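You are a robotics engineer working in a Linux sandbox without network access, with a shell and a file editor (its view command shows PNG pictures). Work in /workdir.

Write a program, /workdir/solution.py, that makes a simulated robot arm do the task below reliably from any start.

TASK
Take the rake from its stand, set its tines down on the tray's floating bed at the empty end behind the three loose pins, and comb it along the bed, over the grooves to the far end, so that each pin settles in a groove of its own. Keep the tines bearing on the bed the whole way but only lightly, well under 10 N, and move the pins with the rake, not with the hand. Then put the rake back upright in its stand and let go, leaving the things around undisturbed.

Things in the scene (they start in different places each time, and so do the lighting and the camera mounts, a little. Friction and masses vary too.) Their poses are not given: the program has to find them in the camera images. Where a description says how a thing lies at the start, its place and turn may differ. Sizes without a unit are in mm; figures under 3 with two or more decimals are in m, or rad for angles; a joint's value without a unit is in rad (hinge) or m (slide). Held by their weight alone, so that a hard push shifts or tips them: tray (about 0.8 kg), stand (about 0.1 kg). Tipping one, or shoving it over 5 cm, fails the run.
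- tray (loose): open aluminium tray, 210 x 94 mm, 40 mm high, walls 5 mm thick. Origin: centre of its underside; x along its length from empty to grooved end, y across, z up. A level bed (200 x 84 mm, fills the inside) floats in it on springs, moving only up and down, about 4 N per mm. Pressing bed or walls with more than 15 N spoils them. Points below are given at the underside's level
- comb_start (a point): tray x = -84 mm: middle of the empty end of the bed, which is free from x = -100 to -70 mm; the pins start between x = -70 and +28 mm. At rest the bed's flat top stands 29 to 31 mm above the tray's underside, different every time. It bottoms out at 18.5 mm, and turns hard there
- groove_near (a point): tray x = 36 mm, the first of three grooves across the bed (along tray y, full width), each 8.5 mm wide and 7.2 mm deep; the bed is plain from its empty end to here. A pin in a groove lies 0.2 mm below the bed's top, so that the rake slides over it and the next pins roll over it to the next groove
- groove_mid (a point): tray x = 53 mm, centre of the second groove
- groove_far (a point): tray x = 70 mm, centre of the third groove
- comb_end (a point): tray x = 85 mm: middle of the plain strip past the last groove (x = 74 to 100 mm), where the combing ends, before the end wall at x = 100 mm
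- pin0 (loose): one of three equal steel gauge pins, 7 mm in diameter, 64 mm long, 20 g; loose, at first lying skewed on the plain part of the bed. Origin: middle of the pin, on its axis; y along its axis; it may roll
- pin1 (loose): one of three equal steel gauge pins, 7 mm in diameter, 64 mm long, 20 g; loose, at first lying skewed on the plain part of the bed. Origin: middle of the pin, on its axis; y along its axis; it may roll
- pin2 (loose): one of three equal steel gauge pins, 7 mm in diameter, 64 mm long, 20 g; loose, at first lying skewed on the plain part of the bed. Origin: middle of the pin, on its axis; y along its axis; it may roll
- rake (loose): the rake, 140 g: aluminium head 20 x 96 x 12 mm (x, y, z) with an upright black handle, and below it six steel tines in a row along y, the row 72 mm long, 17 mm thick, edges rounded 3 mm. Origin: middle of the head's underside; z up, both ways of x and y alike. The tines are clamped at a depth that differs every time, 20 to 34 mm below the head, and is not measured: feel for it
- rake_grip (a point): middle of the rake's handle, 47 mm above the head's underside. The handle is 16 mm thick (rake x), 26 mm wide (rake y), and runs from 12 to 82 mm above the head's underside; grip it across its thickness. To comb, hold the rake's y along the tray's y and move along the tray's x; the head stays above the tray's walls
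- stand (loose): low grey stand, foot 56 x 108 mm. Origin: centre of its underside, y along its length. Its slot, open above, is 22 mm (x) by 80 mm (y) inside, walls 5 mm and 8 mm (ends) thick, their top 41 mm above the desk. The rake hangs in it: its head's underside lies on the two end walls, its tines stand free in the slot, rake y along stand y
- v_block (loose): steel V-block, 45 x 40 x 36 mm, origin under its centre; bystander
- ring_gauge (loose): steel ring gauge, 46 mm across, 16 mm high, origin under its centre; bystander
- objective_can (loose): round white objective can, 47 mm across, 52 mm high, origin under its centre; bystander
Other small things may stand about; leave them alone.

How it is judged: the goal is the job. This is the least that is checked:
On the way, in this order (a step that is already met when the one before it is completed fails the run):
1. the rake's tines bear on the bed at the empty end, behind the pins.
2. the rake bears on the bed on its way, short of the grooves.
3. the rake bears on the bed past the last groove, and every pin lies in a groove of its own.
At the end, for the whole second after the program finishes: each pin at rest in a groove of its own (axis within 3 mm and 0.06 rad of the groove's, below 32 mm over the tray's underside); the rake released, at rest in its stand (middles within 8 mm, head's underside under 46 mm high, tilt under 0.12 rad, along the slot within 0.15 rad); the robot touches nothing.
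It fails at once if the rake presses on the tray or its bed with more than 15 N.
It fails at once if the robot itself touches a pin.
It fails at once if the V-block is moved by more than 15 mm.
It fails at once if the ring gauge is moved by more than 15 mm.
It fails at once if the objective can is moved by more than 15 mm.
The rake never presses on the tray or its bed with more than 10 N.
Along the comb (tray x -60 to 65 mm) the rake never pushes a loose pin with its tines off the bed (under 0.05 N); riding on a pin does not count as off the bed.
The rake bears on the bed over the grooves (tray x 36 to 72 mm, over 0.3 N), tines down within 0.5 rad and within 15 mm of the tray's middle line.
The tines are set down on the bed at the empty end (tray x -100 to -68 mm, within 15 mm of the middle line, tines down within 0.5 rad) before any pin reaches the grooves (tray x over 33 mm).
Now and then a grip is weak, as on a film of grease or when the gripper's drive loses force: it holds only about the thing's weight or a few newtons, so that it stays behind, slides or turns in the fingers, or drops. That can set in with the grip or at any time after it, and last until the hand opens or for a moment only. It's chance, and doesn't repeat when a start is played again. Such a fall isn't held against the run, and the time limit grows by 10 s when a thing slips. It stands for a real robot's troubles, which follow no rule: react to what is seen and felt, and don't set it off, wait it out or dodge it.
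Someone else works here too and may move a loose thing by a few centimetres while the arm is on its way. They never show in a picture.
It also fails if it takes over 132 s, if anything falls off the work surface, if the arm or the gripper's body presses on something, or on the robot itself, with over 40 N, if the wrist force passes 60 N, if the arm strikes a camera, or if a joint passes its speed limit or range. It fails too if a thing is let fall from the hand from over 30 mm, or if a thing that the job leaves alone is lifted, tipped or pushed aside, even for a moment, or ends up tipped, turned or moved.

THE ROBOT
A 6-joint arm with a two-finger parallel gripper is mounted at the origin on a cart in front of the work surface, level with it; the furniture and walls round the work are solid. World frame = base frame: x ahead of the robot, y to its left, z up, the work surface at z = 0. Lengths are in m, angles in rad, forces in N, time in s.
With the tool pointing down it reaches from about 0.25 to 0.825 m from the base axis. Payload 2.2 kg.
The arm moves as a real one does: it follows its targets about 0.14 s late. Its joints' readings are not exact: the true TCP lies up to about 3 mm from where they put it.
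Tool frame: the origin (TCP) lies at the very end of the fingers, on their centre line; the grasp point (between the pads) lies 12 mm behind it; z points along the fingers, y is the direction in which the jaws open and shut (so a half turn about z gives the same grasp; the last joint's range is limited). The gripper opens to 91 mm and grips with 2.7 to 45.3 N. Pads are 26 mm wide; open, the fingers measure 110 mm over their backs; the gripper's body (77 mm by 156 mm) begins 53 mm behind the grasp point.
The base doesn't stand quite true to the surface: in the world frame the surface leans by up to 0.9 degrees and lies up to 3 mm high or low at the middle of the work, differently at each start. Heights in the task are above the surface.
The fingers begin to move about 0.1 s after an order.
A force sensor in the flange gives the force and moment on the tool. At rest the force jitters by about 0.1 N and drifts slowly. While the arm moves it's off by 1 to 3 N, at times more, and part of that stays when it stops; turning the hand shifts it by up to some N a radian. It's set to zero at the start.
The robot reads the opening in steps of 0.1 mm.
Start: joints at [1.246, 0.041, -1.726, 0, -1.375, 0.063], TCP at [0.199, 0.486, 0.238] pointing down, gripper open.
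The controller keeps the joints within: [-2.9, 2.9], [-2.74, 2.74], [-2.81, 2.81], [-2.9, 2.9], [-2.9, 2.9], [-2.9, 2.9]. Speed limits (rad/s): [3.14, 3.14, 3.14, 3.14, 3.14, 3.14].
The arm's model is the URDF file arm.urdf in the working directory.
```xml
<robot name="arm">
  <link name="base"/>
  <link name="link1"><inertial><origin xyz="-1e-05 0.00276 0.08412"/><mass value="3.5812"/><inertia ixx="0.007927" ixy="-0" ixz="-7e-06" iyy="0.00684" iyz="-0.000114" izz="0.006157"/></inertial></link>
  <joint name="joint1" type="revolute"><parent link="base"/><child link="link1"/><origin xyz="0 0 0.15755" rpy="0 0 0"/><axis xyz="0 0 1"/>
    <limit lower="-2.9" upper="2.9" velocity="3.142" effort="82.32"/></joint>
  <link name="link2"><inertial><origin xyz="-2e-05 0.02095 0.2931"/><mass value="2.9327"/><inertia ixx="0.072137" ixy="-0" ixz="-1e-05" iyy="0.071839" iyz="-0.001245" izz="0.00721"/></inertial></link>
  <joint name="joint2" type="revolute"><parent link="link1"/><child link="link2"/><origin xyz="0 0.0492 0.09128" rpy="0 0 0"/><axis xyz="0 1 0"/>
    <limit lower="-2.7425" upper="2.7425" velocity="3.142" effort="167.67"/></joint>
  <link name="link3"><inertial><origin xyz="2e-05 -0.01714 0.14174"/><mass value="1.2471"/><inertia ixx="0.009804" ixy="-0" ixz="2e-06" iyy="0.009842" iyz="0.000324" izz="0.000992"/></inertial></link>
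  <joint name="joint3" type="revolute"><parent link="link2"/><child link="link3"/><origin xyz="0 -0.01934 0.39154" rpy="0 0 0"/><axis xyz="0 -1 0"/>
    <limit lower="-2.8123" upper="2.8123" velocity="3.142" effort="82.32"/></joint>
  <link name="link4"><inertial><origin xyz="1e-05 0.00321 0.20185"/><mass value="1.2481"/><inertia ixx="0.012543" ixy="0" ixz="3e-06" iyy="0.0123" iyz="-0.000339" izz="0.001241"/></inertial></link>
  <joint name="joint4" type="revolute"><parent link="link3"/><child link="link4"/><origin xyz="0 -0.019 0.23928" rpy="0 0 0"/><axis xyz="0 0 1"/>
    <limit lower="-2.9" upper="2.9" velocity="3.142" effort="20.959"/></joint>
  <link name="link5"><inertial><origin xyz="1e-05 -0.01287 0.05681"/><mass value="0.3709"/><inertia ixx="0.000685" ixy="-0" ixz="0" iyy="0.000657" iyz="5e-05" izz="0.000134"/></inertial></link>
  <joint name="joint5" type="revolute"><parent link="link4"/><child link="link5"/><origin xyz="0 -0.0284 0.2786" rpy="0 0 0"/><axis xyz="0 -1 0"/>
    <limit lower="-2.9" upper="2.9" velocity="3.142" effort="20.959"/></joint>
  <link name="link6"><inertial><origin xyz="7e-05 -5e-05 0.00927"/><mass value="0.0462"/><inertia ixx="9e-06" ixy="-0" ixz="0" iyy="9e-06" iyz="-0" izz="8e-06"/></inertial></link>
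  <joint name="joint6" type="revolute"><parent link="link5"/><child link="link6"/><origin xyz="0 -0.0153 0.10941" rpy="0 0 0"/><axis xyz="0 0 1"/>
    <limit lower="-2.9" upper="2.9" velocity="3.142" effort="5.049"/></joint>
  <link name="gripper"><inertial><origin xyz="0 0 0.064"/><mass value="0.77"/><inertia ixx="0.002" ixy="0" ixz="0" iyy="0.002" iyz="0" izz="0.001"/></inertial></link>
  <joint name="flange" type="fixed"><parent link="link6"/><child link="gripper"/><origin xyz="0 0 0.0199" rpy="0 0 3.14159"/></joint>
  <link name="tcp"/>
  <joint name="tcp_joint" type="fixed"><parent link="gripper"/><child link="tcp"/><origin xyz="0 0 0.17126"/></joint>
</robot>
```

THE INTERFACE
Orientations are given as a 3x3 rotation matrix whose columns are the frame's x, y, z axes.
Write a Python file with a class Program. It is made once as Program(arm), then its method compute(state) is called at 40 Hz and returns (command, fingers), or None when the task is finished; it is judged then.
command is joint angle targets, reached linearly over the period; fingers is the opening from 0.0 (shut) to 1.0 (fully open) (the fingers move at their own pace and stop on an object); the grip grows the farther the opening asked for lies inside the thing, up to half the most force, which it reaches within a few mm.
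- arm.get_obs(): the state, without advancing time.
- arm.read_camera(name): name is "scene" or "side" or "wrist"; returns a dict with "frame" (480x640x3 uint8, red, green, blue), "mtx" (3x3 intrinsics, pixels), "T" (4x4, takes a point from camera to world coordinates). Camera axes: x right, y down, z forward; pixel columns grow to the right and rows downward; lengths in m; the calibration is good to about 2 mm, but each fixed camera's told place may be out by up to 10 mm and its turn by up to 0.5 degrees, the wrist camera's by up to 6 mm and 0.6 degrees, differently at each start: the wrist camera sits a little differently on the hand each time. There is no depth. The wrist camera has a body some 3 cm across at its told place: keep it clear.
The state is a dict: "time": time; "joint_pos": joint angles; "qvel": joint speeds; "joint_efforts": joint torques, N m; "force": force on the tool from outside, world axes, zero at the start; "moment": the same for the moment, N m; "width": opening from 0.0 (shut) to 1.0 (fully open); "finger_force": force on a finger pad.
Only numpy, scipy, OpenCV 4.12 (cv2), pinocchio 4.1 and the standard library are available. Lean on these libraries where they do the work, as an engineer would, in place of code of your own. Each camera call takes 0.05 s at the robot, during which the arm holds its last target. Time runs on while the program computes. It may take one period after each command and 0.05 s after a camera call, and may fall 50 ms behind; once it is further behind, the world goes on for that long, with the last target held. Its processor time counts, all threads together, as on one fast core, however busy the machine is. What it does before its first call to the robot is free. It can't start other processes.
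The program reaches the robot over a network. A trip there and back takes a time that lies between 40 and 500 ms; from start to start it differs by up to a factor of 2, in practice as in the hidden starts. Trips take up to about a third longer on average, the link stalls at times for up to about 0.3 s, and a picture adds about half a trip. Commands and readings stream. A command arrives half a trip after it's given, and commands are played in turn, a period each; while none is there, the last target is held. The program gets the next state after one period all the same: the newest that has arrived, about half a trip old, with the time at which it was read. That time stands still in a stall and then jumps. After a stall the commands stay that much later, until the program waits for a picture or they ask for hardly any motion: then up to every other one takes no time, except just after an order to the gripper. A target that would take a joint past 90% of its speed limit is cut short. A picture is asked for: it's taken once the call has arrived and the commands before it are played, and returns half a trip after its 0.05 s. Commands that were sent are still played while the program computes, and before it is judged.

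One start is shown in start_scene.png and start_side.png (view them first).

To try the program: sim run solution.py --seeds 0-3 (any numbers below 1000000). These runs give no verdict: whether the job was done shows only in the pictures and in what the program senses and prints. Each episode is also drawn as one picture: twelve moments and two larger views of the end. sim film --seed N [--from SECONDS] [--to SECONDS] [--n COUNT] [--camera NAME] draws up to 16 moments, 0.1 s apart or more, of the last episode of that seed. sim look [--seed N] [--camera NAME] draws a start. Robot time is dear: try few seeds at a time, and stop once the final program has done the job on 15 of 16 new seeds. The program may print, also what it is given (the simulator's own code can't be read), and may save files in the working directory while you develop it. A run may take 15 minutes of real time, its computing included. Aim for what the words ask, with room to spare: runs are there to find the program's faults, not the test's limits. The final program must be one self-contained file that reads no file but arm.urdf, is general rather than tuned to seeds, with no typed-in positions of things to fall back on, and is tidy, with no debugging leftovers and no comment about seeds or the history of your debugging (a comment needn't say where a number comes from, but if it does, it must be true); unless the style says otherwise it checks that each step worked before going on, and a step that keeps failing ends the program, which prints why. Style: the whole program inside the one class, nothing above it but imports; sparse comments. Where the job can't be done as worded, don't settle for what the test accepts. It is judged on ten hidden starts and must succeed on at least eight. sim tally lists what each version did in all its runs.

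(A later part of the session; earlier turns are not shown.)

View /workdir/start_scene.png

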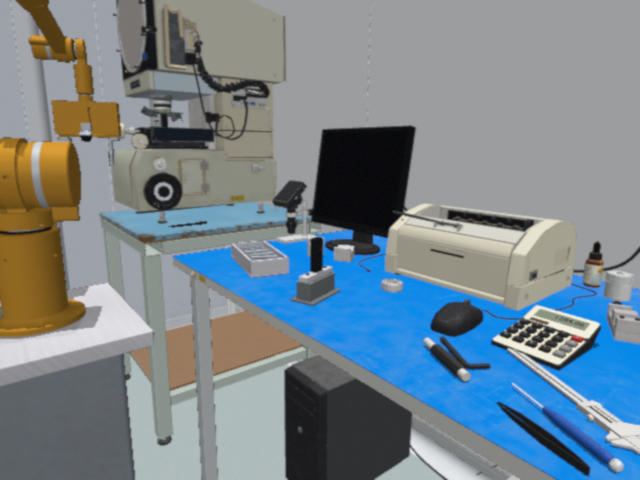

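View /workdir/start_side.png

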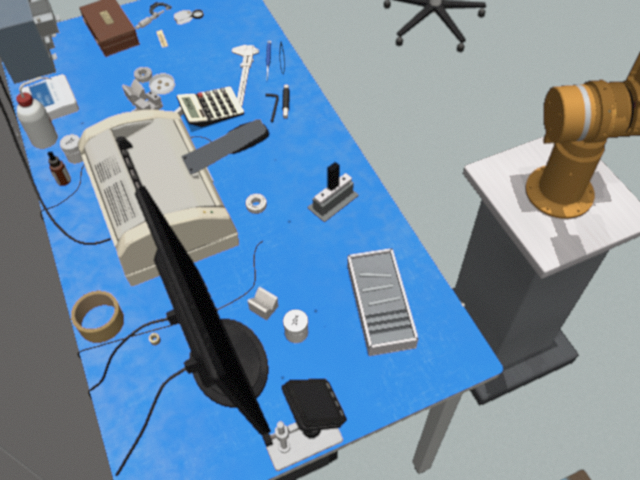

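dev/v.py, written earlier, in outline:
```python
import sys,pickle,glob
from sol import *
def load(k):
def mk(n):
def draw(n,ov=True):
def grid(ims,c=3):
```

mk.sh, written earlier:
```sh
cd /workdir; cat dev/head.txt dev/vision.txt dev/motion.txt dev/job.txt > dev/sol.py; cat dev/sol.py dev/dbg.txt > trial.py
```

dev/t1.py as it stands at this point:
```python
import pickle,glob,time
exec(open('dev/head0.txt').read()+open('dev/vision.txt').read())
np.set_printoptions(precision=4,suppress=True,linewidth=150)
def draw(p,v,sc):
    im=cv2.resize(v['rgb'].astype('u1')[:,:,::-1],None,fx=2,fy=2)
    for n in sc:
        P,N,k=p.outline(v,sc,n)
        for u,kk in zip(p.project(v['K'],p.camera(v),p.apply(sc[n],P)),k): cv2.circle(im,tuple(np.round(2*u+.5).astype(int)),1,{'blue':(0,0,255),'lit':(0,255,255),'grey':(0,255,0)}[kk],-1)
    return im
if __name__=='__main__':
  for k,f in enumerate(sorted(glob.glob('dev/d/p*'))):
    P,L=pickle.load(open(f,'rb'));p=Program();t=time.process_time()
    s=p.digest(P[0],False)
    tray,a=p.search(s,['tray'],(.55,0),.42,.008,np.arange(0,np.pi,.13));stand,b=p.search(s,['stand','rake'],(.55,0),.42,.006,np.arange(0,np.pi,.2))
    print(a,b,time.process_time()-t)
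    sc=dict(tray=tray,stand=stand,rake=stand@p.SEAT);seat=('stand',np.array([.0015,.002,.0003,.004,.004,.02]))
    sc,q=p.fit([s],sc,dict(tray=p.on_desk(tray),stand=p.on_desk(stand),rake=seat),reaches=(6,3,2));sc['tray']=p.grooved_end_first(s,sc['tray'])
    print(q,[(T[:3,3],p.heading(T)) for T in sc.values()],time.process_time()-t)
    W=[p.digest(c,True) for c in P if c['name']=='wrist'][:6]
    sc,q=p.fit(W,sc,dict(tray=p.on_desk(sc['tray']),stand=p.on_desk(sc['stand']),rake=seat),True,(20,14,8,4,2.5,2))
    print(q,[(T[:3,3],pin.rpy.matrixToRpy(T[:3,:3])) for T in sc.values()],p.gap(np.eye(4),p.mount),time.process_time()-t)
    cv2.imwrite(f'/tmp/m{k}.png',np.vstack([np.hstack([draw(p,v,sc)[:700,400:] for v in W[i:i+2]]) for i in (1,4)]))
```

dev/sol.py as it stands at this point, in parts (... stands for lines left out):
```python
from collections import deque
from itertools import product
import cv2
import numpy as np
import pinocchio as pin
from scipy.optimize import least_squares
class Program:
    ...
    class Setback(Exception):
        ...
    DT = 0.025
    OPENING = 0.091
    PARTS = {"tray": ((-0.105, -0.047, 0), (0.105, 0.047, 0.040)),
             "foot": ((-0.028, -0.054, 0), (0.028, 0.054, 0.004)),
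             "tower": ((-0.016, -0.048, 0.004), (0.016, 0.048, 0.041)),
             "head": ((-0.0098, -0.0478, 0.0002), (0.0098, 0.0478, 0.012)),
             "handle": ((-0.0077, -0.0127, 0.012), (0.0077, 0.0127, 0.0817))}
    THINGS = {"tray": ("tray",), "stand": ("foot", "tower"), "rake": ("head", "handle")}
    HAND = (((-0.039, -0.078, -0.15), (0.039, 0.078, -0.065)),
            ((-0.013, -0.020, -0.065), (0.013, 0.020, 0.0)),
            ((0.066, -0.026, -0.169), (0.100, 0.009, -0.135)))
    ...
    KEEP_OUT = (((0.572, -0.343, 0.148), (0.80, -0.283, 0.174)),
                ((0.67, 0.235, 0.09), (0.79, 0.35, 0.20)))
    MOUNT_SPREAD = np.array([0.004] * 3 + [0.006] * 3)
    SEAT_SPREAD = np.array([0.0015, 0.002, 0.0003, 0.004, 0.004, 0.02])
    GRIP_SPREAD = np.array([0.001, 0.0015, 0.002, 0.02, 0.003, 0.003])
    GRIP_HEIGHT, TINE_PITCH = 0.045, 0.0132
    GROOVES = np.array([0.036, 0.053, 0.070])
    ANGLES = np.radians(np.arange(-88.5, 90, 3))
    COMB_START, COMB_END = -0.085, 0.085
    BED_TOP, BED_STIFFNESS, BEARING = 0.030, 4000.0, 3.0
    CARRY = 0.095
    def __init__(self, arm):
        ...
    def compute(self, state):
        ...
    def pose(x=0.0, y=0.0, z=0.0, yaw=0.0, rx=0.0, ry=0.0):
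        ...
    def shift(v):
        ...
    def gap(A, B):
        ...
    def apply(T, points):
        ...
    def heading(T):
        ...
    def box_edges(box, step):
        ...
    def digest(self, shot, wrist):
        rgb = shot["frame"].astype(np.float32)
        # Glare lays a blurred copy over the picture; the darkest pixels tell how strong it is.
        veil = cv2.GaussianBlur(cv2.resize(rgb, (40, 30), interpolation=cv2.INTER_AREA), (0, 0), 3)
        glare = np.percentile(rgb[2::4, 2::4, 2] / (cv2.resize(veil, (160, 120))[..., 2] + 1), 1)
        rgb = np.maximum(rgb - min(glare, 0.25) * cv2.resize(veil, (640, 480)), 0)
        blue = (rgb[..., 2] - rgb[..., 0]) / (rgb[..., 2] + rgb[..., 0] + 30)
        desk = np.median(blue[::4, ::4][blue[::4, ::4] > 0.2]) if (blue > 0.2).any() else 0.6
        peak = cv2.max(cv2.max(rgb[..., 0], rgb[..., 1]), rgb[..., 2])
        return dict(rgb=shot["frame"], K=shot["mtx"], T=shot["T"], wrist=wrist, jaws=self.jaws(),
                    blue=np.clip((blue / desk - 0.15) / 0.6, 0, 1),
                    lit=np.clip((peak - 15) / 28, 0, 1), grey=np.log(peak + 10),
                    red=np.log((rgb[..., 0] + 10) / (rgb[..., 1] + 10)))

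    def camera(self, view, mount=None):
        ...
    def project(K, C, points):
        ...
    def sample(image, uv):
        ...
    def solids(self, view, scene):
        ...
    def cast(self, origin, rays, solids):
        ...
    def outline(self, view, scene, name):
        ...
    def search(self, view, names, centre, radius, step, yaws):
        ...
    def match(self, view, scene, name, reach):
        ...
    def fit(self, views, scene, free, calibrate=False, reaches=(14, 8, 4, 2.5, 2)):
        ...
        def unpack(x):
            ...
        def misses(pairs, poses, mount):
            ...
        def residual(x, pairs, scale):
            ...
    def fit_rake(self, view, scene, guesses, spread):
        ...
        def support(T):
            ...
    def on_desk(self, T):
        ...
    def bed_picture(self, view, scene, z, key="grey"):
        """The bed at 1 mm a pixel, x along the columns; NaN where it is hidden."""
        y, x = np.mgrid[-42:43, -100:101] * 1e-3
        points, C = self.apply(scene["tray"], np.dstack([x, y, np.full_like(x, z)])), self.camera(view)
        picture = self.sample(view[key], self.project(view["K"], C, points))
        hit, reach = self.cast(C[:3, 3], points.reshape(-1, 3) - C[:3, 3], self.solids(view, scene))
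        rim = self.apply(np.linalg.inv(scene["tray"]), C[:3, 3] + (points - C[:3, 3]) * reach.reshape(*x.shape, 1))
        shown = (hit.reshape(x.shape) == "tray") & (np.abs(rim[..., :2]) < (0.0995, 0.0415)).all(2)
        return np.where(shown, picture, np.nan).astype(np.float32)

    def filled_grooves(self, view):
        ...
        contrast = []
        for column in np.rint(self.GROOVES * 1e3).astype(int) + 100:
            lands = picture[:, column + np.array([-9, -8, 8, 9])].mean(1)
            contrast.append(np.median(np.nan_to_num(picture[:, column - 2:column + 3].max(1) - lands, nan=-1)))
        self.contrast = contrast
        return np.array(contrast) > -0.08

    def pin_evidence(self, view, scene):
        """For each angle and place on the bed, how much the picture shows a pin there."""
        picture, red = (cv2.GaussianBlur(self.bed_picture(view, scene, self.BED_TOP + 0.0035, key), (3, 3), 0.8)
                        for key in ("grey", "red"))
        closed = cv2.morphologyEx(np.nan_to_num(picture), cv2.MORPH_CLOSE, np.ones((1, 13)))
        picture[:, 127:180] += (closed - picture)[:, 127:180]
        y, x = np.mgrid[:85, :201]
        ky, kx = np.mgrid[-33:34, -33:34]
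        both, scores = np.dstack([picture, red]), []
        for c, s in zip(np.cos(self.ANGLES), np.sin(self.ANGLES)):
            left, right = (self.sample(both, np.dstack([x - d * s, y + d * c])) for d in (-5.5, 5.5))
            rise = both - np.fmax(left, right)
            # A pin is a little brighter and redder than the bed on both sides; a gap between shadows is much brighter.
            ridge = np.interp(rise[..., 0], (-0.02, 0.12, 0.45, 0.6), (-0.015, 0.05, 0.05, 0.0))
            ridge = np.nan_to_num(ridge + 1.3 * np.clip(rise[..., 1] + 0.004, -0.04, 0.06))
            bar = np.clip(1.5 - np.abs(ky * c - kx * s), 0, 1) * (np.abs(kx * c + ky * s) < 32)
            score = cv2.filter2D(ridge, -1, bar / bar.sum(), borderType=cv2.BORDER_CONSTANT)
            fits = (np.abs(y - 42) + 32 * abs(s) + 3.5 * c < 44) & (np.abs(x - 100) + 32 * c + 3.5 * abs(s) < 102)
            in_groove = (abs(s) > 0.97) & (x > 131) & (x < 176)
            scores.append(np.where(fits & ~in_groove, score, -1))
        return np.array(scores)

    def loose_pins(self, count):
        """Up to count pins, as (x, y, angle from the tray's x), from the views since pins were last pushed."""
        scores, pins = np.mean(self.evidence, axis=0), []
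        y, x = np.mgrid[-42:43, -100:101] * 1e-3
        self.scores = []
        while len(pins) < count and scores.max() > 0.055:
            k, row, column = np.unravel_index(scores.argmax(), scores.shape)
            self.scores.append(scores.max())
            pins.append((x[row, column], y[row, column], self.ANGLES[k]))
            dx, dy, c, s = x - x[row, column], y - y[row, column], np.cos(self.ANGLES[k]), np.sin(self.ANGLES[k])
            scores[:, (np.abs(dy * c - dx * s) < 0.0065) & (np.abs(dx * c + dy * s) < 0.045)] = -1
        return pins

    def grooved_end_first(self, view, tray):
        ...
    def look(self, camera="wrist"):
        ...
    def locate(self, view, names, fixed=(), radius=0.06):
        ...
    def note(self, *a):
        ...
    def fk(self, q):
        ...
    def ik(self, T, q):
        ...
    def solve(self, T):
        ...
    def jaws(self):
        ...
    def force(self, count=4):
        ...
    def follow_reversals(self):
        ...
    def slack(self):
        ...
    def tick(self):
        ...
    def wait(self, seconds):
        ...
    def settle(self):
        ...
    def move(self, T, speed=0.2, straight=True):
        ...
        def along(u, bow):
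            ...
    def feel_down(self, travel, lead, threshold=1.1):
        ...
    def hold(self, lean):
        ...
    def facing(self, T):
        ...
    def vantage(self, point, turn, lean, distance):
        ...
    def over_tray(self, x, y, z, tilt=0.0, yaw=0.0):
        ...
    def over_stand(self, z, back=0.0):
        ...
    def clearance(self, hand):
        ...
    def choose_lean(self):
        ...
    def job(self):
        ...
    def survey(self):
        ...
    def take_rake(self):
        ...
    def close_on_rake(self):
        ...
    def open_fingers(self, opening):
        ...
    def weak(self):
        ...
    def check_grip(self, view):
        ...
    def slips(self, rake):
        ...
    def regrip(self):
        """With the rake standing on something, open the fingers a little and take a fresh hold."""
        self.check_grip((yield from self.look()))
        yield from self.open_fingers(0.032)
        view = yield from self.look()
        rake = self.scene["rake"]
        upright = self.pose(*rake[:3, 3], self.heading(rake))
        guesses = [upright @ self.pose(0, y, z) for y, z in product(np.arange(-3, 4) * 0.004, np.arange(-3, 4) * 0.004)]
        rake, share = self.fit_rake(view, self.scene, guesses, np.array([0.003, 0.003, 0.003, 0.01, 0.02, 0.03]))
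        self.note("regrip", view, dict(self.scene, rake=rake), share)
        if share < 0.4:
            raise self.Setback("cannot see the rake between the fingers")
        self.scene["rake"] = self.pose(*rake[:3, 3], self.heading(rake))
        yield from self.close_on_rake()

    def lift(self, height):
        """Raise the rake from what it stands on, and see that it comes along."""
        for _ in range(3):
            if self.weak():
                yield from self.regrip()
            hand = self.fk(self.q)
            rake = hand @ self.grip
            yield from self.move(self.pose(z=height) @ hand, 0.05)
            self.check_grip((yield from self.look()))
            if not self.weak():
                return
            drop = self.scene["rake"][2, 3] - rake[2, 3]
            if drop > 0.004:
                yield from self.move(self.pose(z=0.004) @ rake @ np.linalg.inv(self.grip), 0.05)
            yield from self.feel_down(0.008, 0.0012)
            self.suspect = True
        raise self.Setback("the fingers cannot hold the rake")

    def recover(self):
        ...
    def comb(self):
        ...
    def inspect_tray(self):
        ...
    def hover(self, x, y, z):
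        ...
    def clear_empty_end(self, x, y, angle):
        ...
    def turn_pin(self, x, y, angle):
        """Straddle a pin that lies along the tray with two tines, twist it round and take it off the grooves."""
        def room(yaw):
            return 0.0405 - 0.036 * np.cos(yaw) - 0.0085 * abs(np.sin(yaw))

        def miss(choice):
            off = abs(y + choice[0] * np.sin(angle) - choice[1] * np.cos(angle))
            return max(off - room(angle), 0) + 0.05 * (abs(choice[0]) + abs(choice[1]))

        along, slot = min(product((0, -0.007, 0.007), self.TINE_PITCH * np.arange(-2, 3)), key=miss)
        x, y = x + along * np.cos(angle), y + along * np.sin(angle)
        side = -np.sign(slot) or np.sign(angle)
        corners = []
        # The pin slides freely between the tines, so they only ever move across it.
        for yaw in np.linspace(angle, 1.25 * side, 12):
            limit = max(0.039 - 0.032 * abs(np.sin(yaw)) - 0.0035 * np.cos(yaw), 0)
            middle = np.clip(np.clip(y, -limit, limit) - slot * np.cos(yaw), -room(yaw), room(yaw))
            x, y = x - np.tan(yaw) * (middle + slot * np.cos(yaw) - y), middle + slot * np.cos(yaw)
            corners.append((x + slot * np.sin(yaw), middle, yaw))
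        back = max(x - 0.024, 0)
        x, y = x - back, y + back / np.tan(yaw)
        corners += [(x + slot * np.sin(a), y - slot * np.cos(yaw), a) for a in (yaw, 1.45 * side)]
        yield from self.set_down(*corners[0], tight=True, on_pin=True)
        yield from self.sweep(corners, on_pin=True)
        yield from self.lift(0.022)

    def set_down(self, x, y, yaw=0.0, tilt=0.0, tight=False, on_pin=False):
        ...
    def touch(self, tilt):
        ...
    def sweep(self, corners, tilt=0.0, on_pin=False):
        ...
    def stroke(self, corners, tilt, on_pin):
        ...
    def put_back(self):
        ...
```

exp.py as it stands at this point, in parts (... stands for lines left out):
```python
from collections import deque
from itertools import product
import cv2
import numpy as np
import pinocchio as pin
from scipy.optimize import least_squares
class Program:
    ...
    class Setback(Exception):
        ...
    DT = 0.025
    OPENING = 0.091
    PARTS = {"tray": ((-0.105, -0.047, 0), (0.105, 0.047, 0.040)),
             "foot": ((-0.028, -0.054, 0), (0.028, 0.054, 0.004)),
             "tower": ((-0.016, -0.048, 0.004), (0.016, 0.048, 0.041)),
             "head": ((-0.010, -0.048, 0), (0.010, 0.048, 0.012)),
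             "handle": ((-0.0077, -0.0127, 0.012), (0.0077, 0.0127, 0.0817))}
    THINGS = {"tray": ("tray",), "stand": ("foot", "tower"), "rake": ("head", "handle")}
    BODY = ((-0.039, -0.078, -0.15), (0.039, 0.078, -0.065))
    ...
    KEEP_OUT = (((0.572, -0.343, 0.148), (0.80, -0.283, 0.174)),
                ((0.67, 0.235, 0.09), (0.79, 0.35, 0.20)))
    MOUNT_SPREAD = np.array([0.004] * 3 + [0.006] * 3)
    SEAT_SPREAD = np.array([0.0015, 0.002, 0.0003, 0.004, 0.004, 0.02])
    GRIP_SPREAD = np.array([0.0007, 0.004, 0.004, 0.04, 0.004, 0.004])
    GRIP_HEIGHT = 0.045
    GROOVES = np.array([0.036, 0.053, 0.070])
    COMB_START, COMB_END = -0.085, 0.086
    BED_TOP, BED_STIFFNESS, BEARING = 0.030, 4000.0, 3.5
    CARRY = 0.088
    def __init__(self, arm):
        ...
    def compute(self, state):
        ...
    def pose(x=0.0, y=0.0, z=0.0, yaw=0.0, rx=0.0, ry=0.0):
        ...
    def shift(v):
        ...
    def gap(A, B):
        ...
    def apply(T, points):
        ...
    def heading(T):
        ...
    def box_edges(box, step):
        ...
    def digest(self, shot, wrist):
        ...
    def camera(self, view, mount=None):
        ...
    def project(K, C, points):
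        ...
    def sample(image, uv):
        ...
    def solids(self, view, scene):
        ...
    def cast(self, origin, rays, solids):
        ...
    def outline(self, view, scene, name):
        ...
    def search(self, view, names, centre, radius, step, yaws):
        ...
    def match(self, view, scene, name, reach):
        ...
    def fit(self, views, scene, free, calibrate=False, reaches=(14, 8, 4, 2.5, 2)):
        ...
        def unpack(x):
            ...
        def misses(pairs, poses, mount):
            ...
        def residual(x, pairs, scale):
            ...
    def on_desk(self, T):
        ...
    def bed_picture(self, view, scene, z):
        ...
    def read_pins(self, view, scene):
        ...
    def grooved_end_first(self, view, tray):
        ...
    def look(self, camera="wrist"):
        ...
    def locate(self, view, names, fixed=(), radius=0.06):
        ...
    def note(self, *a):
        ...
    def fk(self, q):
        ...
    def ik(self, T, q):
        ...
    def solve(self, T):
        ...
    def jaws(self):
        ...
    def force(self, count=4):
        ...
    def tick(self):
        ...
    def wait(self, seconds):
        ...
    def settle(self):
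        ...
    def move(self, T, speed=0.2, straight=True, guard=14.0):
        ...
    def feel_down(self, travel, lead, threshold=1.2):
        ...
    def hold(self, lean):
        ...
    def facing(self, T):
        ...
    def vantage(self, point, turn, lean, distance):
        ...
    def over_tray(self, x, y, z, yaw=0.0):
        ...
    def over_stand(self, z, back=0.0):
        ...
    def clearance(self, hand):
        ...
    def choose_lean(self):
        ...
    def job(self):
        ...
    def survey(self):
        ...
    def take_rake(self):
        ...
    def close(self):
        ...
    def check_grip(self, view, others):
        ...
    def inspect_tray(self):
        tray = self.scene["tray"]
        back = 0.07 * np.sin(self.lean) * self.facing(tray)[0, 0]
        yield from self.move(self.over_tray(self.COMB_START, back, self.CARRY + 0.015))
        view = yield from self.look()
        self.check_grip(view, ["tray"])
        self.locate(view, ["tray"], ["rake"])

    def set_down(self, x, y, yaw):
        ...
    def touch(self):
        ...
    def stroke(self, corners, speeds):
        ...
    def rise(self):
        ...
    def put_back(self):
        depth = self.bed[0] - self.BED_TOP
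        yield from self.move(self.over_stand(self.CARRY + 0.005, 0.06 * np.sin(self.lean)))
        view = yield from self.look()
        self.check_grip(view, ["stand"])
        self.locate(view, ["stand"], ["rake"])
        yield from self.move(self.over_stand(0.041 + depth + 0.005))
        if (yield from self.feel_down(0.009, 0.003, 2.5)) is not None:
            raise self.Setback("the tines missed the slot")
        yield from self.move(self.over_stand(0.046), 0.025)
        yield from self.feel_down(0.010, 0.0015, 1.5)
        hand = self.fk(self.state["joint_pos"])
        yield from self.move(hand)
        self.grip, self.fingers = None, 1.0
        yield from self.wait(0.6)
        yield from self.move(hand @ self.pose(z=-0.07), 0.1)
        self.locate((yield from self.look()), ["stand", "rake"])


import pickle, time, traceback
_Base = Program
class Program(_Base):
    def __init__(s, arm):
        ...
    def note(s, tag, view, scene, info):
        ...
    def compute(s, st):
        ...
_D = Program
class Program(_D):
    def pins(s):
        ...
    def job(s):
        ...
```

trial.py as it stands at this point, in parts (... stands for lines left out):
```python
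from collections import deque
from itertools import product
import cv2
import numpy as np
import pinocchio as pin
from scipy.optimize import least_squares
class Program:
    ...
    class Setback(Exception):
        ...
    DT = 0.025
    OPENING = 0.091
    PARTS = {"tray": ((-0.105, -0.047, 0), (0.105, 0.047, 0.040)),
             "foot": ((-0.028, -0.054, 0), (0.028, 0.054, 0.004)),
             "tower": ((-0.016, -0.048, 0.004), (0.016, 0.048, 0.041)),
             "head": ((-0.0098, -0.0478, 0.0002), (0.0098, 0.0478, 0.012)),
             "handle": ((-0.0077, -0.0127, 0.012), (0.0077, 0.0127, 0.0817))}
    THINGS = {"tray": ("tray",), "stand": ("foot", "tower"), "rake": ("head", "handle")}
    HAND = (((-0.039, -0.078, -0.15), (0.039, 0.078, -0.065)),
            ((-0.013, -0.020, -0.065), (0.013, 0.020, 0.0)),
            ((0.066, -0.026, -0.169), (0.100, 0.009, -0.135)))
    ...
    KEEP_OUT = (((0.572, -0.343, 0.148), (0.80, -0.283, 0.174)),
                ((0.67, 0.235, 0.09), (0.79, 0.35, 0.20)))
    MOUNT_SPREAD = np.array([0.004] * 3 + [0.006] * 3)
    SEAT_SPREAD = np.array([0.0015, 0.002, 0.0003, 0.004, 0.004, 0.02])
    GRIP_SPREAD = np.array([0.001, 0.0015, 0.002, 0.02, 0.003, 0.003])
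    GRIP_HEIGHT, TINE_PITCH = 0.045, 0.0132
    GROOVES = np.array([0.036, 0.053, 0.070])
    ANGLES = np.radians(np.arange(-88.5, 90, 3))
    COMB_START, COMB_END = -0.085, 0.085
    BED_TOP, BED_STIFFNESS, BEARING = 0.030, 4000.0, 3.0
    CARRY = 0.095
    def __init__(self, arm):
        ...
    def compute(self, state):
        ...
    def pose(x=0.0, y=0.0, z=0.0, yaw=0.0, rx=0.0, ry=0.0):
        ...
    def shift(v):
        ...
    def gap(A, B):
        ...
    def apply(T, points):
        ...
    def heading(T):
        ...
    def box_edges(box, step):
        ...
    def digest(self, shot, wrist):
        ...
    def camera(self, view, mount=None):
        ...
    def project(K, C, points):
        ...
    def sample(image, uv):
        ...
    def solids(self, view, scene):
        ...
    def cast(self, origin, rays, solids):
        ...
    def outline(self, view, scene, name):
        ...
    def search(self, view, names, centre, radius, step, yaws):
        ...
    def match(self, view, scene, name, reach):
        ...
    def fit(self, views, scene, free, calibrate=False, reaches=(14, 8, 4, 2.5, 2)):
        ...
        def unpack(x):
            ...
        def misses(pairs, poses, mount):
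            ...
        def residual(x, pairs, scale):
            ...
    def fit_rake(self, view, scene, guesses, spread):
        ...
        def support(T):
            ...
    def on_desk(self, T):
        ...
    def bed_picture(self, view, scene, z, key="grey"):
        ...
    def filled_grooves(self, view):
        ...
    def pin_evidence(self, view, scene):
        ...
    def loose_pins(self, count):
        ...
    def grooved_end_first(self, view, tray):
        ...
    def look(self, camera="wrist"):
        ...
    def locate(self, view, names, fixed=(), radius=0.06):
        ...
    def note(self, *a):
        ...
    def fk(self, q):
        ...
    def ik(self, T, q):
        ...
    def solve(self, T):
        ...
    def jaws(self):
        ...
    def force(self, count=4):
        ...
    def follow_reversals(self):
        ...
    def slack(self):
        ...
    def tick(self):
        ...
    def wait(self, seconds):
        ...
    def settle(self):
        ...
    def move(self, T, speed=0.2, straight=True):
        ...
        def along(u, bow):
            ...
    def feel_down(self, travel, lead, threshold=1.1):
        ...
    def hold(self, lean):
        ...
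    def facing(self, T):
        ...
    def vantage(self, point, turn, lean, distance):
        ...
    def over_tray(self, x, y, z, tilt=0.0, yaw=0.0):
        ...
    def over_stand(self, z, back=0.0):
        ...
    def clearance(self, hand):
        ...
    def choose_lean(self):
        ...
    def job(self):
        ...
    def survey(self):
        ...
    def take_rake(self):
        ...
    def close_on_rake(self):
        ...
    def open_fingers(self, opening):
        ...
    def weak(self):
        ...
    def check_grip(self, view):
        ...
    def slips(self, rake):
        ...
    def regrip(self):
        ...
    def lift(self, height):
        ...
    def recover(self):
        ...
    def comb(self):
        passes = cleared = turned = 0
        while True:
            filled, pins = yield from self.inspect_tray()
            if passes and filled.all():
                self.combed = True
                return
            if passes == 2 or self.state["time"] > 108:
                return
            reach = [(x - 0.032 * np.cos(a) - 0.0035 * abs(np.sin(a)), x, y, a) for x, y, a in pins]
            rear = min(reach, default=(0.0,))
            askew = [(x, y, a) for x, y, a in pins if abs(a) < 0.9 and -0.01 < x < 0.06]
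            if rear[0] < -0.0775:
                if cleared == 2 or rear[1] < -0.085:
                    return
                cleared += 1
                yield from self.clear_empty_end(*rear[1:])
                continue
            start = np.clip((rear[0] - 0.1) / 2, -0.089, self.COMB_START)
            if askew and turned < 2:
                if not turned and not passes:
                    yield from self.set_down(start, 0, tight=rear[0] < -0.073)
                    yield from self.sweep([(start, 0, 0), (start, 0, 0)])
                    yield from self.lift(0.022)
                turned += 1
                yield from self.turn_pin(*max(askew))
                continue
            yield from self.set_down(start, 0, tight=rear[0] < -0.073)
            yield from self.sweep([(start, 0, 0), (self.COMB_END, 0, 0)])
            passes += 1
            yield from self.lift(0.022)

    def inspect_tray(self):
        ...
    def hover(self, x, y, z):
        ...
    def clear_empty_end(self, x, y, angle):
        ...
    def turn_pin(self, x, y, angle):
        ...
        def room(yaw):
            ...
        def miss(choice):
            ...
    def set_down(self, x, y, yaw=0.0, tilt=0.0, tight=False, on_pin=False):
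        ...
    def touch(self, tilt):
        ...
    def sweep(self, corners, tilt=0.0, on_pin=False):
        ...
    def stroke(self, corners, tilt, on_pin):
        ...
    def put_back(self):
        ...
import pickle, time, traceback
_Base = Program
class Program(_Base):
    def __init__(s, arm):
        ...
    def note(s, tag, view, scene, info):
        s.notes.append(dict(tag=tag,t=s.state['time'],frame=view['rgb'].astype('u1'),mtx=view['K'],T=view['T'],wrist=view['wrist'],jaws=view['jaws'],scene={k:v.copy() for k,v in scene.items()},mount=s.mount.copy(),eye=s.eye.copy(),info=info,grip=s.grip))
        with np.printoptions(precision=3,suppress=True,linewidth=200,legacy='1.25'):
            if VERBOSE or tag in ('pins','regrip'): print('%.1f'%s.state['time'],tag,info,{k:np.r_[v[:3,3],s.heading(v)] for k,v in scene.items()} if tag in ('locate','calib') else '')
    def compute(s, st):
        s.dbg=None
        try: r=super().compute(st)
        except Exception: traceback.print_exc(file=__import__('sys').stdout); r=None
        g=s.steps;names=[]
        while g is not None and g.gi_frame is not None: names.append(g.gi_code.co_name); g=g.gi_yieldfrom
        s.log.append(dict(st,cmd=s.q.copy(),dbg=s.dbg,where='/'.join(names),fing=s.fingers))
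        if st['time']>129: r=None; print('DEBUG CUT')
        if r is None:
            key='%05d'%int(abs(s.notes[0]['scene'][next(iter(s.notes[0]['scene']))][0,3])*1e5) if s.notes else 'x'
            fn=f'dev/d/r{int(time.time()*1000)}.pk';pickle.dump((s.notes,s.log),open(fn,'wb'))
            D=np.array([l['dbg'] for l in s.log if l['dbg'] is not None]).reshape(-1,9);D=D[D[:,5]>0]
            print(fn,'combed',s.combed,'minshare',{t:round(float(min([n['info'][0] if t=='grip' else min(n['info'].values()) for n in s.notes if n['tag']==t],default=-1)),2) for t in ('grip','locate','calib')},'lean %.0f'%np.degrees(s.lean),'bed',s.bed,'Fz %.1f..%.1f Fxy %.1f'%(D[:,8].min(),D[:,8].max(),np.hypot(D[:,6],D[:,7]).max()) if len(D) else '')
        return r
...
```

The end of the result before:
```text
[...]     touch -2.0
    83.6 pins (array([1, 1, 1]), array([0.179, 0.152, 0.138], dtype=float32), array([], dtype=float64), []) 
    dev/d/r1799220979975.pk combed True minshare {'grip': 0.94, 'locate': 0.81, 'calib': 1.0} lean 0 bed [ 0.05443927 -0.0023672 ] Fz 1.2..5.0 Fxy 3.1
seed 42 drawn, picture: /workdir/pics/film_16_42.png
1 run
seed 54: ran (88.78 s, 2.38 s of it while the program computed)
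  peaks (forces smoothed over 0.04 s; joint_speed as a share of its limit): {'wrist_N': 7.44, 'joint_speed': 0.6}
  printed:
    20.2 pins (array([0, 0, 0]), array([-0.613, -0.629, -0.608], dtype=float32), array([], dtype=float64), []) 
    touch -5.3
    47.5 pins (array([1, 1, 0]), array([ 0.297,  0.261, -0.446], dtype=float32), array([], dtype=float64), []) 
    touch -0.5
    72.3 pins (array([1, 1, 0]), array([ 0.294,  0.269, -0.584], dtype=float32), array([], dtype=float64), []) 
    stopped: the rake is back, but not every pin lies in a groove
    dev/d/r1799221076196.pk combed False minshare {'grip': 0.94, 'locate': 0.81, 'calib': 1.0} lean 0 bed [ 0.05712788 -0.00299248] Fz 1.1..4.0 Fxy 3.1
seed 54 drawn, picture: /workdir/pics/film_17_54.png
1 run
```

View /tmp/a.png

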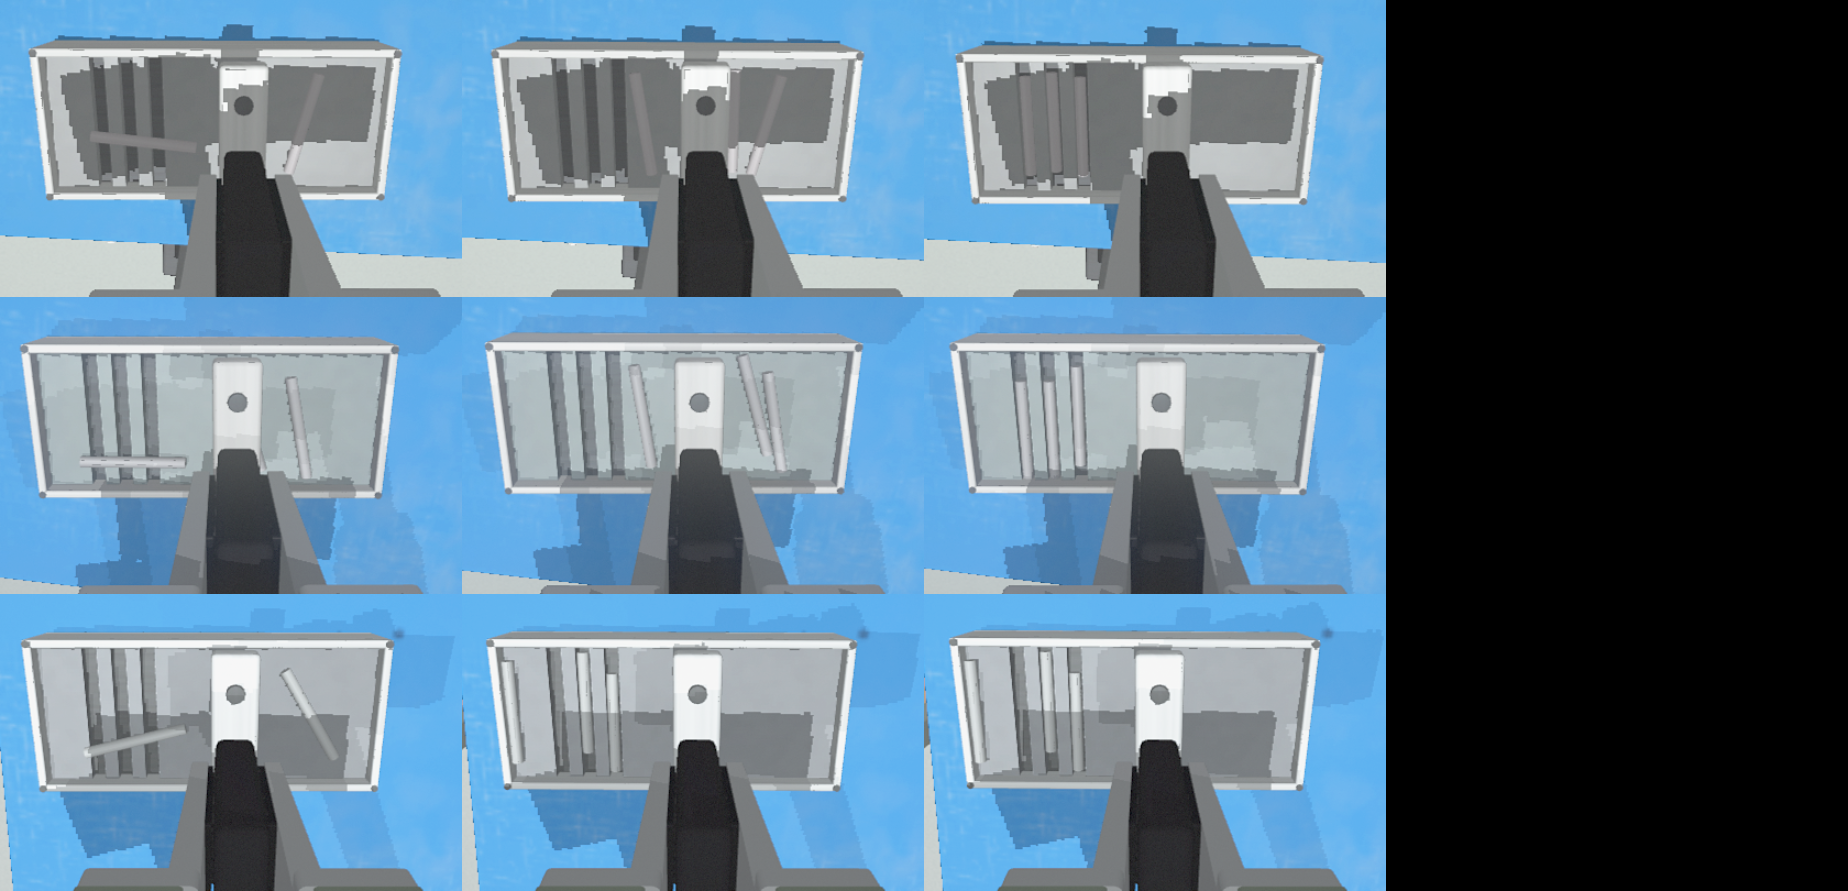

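```bash
cd /workdir; python - <<'E'
s=open('dev/vision.txt').read()
s=s.replace("grey=np.log(peak + 10),\n                    red=np.log((rgb[..., 0] + 10) / (rgb[..., 1] + 10)))","grey=np.log(peak + 10), colour=np.log(rgb + 10))")
a=s.index("    def pin_evidence");b=s.index("    def loose_pins")
s=s[:a]+'''    def pin_evidence(self, view, scene):
        """For each angle and place on the bed: how much the picture shows a pin there, and how much of it is in sight."""
        picture = cv2.GaussianBlur(self.bed_picture(view, scene, self.BED_TOP + 0.0035, "colour"), (3, 3), 0.8)
        picture = picture @ np.float32([[1 / 3, 1, 0], [1 / 3, -1, -1], [1 / 3, 0, 1]])  # brightness and two tints
        closed = cv2.morphologyEx(np.nan_to_num(picture[..., 0]), cv2.MORPH_CLOSE, np.ones((1, 13)))
        picture[:, 127:180, 0] += (closed - picture[..., 0])[:, 127:180]  # fill in the grooves
        y, x = np.mgrid[:85, :201]
        ky, kx = np.mgrid[-33:34, -33:34]
        evidence = []
        for c, s in zip(np.cos(self.ANGLES), np.sin(self.ANGLES)):
            left, right = (self.sample(picture, np.dstack([x - d * s, y + d * c])) for d in (-5.5, 5.5))
            # A pin is a little brighter than the bed on both sides; a gap between shadows is much brighter.
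            ridge = np.interp((picture - np.fmax(left, right))[..., 0], (-0.02, 0.12, 0.45, 0.6), (-0.3, 1, 1, -0.2))
            tint = np.clip(picture - (left + right) / 2, -0.1, 0.1)[..., 1:]
            bar = np.clip(1.5 - np.abs(ky * c - kx * s), 0, 1) * (np.abs(kx * c + ky * s) < 32)
            mean = cv2.filter2D(np.nan_to_num(np.dstack([ridge, np.isfinite(ridge), tint])).astype(np.float32), -1,
                                bar / bar.sum(), borderType=cv2.BORDER_CONSTANT)
            score = mean[..., 0] * (1 + np.minimum(12 * np.hypot(mean[..., 2], mean[..., 3]), 0.6))
            fits = (np.abs(y - 42) + 32 * abs(s) + 3.5 * c < 44) & (np.abs(x - 100) + 32 * c + 3.5 * abs(s) < 102)
            in_groove = (abs(s) > 0.97) & (x > 131) & (x < 176)
            evidence.append((score * (fits & ~in_groove), mean[..., 1]))
        return np.array(evidence)

'''+s[b:]
s=s.replace("scores, pins = np.mean(self.evidence, axis=0), []","total = np.sum(self.evidence, axis=0)\n        scores, pins = total[:, 0] / (0.7 * total[:, 1] + 0.3 * len(self.evidence)), []").replace("scores.max() > 0.055","scores.max() > 0.55")
s=s.replace("        return np.where(shown, picture, np.nan).astype(np.float32)","        picture[~shown] = np.nan\n        return picture")
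open('dev/vision.txt','w').write(s)
s=open('dev/job.txt').read()
s=s.replace('''            self.check_grip((yield from self.look()))
            if not self.weak():
                return
''','''            view = yield from self.look()
            self.check_grip(view)
            if not self.weak():
                return view
''')
s=s.replace('''        yield from self.sweep(corners, on_pin=True)
        yield from self.lift(0.022)''','''        yield from self.sweep(corners, on_pin=True)
        self.evidence.append(self.pin_evidence((yield from self.lift(0.022)), self.scene))''')
open('dev/job.txt','w').write(s)
E
sed -i 's/0\.55:/0.2:/' dev/vision.txt; sh dev/mk.sh; sed -i 's/scores.max() > 0\.2:/scores.max() > 0.55:/' dev/vision.txt; cat > dev/t8.py <<'E'
from v import *
import time
def show(p,tag):
    P=p.loose_pins(4);print('  ',tag,[(round(float(s),2),*np.round(np.array(q)*(1e3,1e3,57.3)).astype(int).tolist()) for s,q in zip(p.scores,P)])
for k in range(int(sys.argv[1]),len(glob.glob('dev/d/r*'))):
    N,L=load(k);c=[n for n in N if n['tag']=='calib'][-1];i=N.index(c) if 0 else [j for j,n in enumerate(N) if n is c][0];b=dict(N[i-1],mount=c['mount'],scene=c['scene']);Q=[n for n in N if n['tag']=='pins'];E=[];print(k)
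    for n in [c,b]+Q[:1]:
        p,v=mk(n);t=time.time();E.append(p.pin_evidence(v,n['scene']));t=time.time()-t
    p.evidence=E;show(p,'first')
    for n in Q[1:3]:
        p,v=mk(n);p.evidence=[p.pin_evidence(v,n['scene'])];show(p,'later')
print(t)
E
OMP_NUM_THREADS=1 python dev/t8.py 0
```

```text
0
   first [(1.38, 10, -6, 77), (1.26, -52, 2, -83), (1.15, -22, 2, 71)]
1
   first [(1.4, -52, 1, 71), (1.4, -21, 1, 77), (1.24, 44, 12, 20)]
   later [(1.51, -23, 2, 77), (1.49, -53, 3, 74), (0.93, 38, 11, 17), (0.66, 42, 19, 32)]
   later [(1.5, -53, 3, 74), (1.49, -23, 2, 77), (0.97, 30, 13, 26), (0.54, 41, 11, 11)]
2
   first [(1.35, 44, 10, -8), (1.24, -54, -1, 77), (1.21, -21, -5, -89), (0.3, 69, 37, 5)]
   later [(1.54, 44, 11, -8), (1.26, -54, -1, 77), (0.67, -1, 19, -14), (0.47, -93, -11, 89)]
   later [(1.53, 45, 11, -8), (1.23, -54, -1, 77), (0.63, 0, 19, -14), (0.42, 95, 11, -86)]
3
   first [(1.56, -22, -4, -89), (1.45, -70, 1, -65), (1.32, 10, 1, -89), (0.36, -10, -17, 47)]
4
   first [(1.47, -70, 1, -65), (1.35, -21, -4, -86), (0.69, 10, 1, -89), (0.29, -8, -17, 50)]
   later [(1.57, -54, 9, -65), (0.53, 15, 9, -77), (0.43, 94, 7, 83), (0.32, -33, -18, -47)]
   later [(0.45, 94, 11, 83), (0.38, 8, 38, 5), (0.25, -7, 18, 47), (0.25, 15, 7, -80)]
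5
   first [(1.36, 44, 10, -8), (1.24, -21, -5, -89), (1.23, -54, -1, 77), (0.25, -1, 18, -14)]
   later [(1.33, -39, -4, -89), (1.23, -54, 0, 77), (0.51, 6, -2, 89), (0.37, -46, 5, 62)]
   later [(0.57, 8, 37, 5), (0.57, -93, -11, 89), (0.52, 53, 39, 2), (0.5, 94, 11, -86)]
6
   first [(1.34, 46, -15, 5), (1.01, -53, 5, -83), (0.94, -21, -2, -89), (0.28, 1, -20, 8)]
   later [(1.23, -54, 0, -89), (0.82, -65, 7, -86), (0.51, 10, 39, -2), (0.34, 8, 32, 14)]
   later [(0.28, 11, 37, -5), (0.27, -7, 9, 50), (0.22, -1, 31, 14), (0.21, -13, 12, 62)]
7
   first [(1.35, 46, -15, 5), (1.02, -53, 5, -83), (0.93, -21, -2, -89), (0.29, 1, -20, 8)]
   later [(1.13, -53, 7, -83), (0.94, 27, -5, 83), (0.87, -93, 6, 89), (0.6, -50, 38, 2)]
   later [(1.23, -53, 8, -83), (1.08, 27, -5, 83), (0.94, -94, 11, -89), (0.55, -64, 38, 2)]
8
   first [(1.36, 44, 10, -8), (1.24, -21, -5, -89), (1.21, -54, -1, 77), (0.27, -1, 18, -14)]
   later [(1.58, 21, -1, -83), (1.3, -54, -1, 77), (0.83, -33, -5, -89), (0.67, 93, 11, -89)]
   later [(0.68, 93, -11, -89), (0.36, -41, -36, 2), (0.34, 26, 39, -2)]
9
   first [(1.16, -54, 4, -80), (1.0, -22, -3, -74), (0.88, 47, 26, -2), (0.87, 49, 35, -2)]
   later [(1.55, -62, 4, -80), (1.35, -49, -7, -74), (1.27, 18, 8, -83), (0.61, -38, -11, -74)]
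   later [(0.61, 55, -35, 2), (0.55, -18, 25, 8), (0.39, -21, 18, -11), (0.34, 8, -28, -20)]
10
   first [(1.2, -63, 0, -59), (1.18, 45, 15, 14), (1.13, -21, 2, -83)]
   later [(0.55, 97, 1, 89), (0.36, -36, 38, -5), (0.22, -31, 30, -20), (0.21, -13, -15, 56)]
   later [(0.62, 97, 1, 89), (0.42, -35, 38, -5), (0.29, -29, -3, -89), (0.22, 44, 7, -71)]
0.3157656192779541
```

```bash
cd /workdir; python - <<'E'
s=open('dev/vision.txt').read()
s=s.replace("scores.max() > 0.55","scores.max() > 0.65")
s=s.replace("fits = (np.abs(y - 42) + 32 * abs(s) + 3.5 * c < 44) & (np.abs(x - 100) + 32 * c + 3.5 * abs(s) < 102)","fits = (np.abs(y - 42) < min(44 - 32 * abs(s) - 3.5 * c, 32)) & (np.abs(x - 100) < min(102 - 32 * c, 84))")
open('dev/vision.txt','w').write(s)
s=open('dev/job.txt').read()
s=s.replace("if cleared == 2 or rear[1] < -0.085:","if cleared == 2:")
open('dev/job.txt','w').write(s)
s=open('dev/dbg.txt').read()
s=s.replace("print('%.1f'%s.state['time'],tag,info,","print('%.1f'%s.state['time'],tag,str(info).replace('array','').replace(', dtype=float32',''),")
s=s.replace("    def compute(s, st):","""    def locate(s,view,names,*a,**k):
        m=super().locate(view,names,*a,**k)
        if m>.004 and s.state['time']>8: print('%.1f'%s.state['time'],names[0],'moved %.0f mm'%(m*1e3))
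        return m
    def compute(s, st):""")
open('dev/dbg.txt','w').write(s)
E
sh dev/mk.sh; sim run trial.py --seeds 54,5,55,53 2>&1 | grep -v drawn
```

```text
seed 54: ran (124.99 s, 3.99 s of it while the program computed)
  peaks (forces smoothed over 0.04 s; joint_speed as a share of its limit): {'wrist_N': 6.5, 'joint_speed': 0.6}
  printed:
    10.3 stand moved 12 mm
    20.4 pins (([0, 0, 0]), ([-0.621, -0.637, -0.617]), ([1.194, 1.182, 1.128]), [[-63.0, 0.0, -59.0], [45.0, 15.0, 14.0], [-21.0, 2.0, -83.0]]) 
    touch -7.3
    42.2 pins (([0, 0, 0]), ([-0.609, -0.628, -0.615]), ([1.358, 1.097]), [[-49.0, 9.0, -59.0], [45.0, 16.0, 14.0]]) 
    touch 2.9
    touch 6.2
    83.3 pins (([0, 0, 0]), ([-0.615, -0.636, -0.892]), ([1.254, 0.974, 0.689]), [[-54.0, 2.0, -62.0], [19.0, 1.0, -83.0], [-34.0, 0.0, -83.0]]) 
    touch -0.0
    108.2 pins (([1, 1, 1]), ([0.27 , 0.302, 0.217]), ([], dtype=float64), []) 
    dev/d/r1799221273241.pk combed True minshare {'grip': 1.0, 'locate': 0.81, 'calib': 1.0} lean 0 bed [ 0.05855561 -0.00370356] Fz 1.1..4.7 Fxy 7.7
seed 5: ran (70.37 s, 2.88 s of it while the program computed)
  peaks (forces smoothed over 0.04 s; joint_speed as a share of its limit): {'wrist_N': 19.21, 'joint_speed': 0.62}
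  printed:
    19.6 pins (([0, 0, 0]), ([-0.662, -0.667, -0.654]), ([1.277, 1.163, 0.981]), [[-54.0, -2.0, 71.0], [10.0, 2.0, -77.0], [-23.0, 3.0, 80.0]]) 
    touch -17.5
    52.9 pins (([1, 1, 1]), ([0.293, 0.235, 0.265]), ([], dtype=float64), []) 
    dev/d/r1799221206602.pk combed True minshare {'grip': 0.82, 'locate': 0.73, 'calib': 1.0} lean 40 bed [0.04769221 0.01157027] Fz 1.1..4.9 Fxy 1.7
seed 55: stopped at 14.07 s: the force at the wrist passed 60 N (14.07 s, 2.16 s of it while the program computed)
  peaks (forces smoothed over 0.04 s; joint_speed as a share of its limit): {'wrist_N': 60.23, 'joint_speed': 0.6}
  printed:
    12.4 s: the hand met something on its way
    13.5 s: the hand met something on its way
seed 53: ran (130.75 s, 4.38 s of it while the program computed)
  peaks (forces smoothed over 0.04 s; joint_speed as a share of its limit): {'wrist_N': 3.66, 'joint_speed': 0.83}
  printed:
    10.1 stand moved 15 mm
    20.9 pins (([0, 0, 0]), ([-0.626, -0.64 , -0.634]), ([1.354, 1.304, 1.108]), [[10.0, 1.0, -80.0], [-21.0, 1.0, 83.0], [-54.0, 0.0, -83.0]]) 
    touch -5.9
    48.1 pins (([0, 0, 0]), ([-1., -1., -1.]), ([], dtype=float64), []) 
    touch 0.5
    71.0 pins (([0, 0, 0]), ([-1., -1., -1.]), ([], dtype=float64), []) 
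    73.6 s: cannot see the stand
    77.0 pins (([0, 0, 0]), ([-1., -1., -1.]), ([], dtype=float64), []) 
    touch -0.3
    100.7 pins (([0, 0, 0]), ([-1., -1., -1.]), ([], dtype=float64), []) 
    touch 0.3
    124.3 pins (([0, 0, 0]), ([-1., -1., -1.]), ([], dtype=float64), []) 
    126.9 s: cannot see the stand
    DEBUG CUT
    dev/d/r1799221262666.pk combed False minshare {'grip': 0.89, 'locate': 0.0, 'calib': 1.0} lean 65 bed [ 0.05769449 -0.00132939] Fz 1.1..4.4 Fxy 1.6
4 run
```

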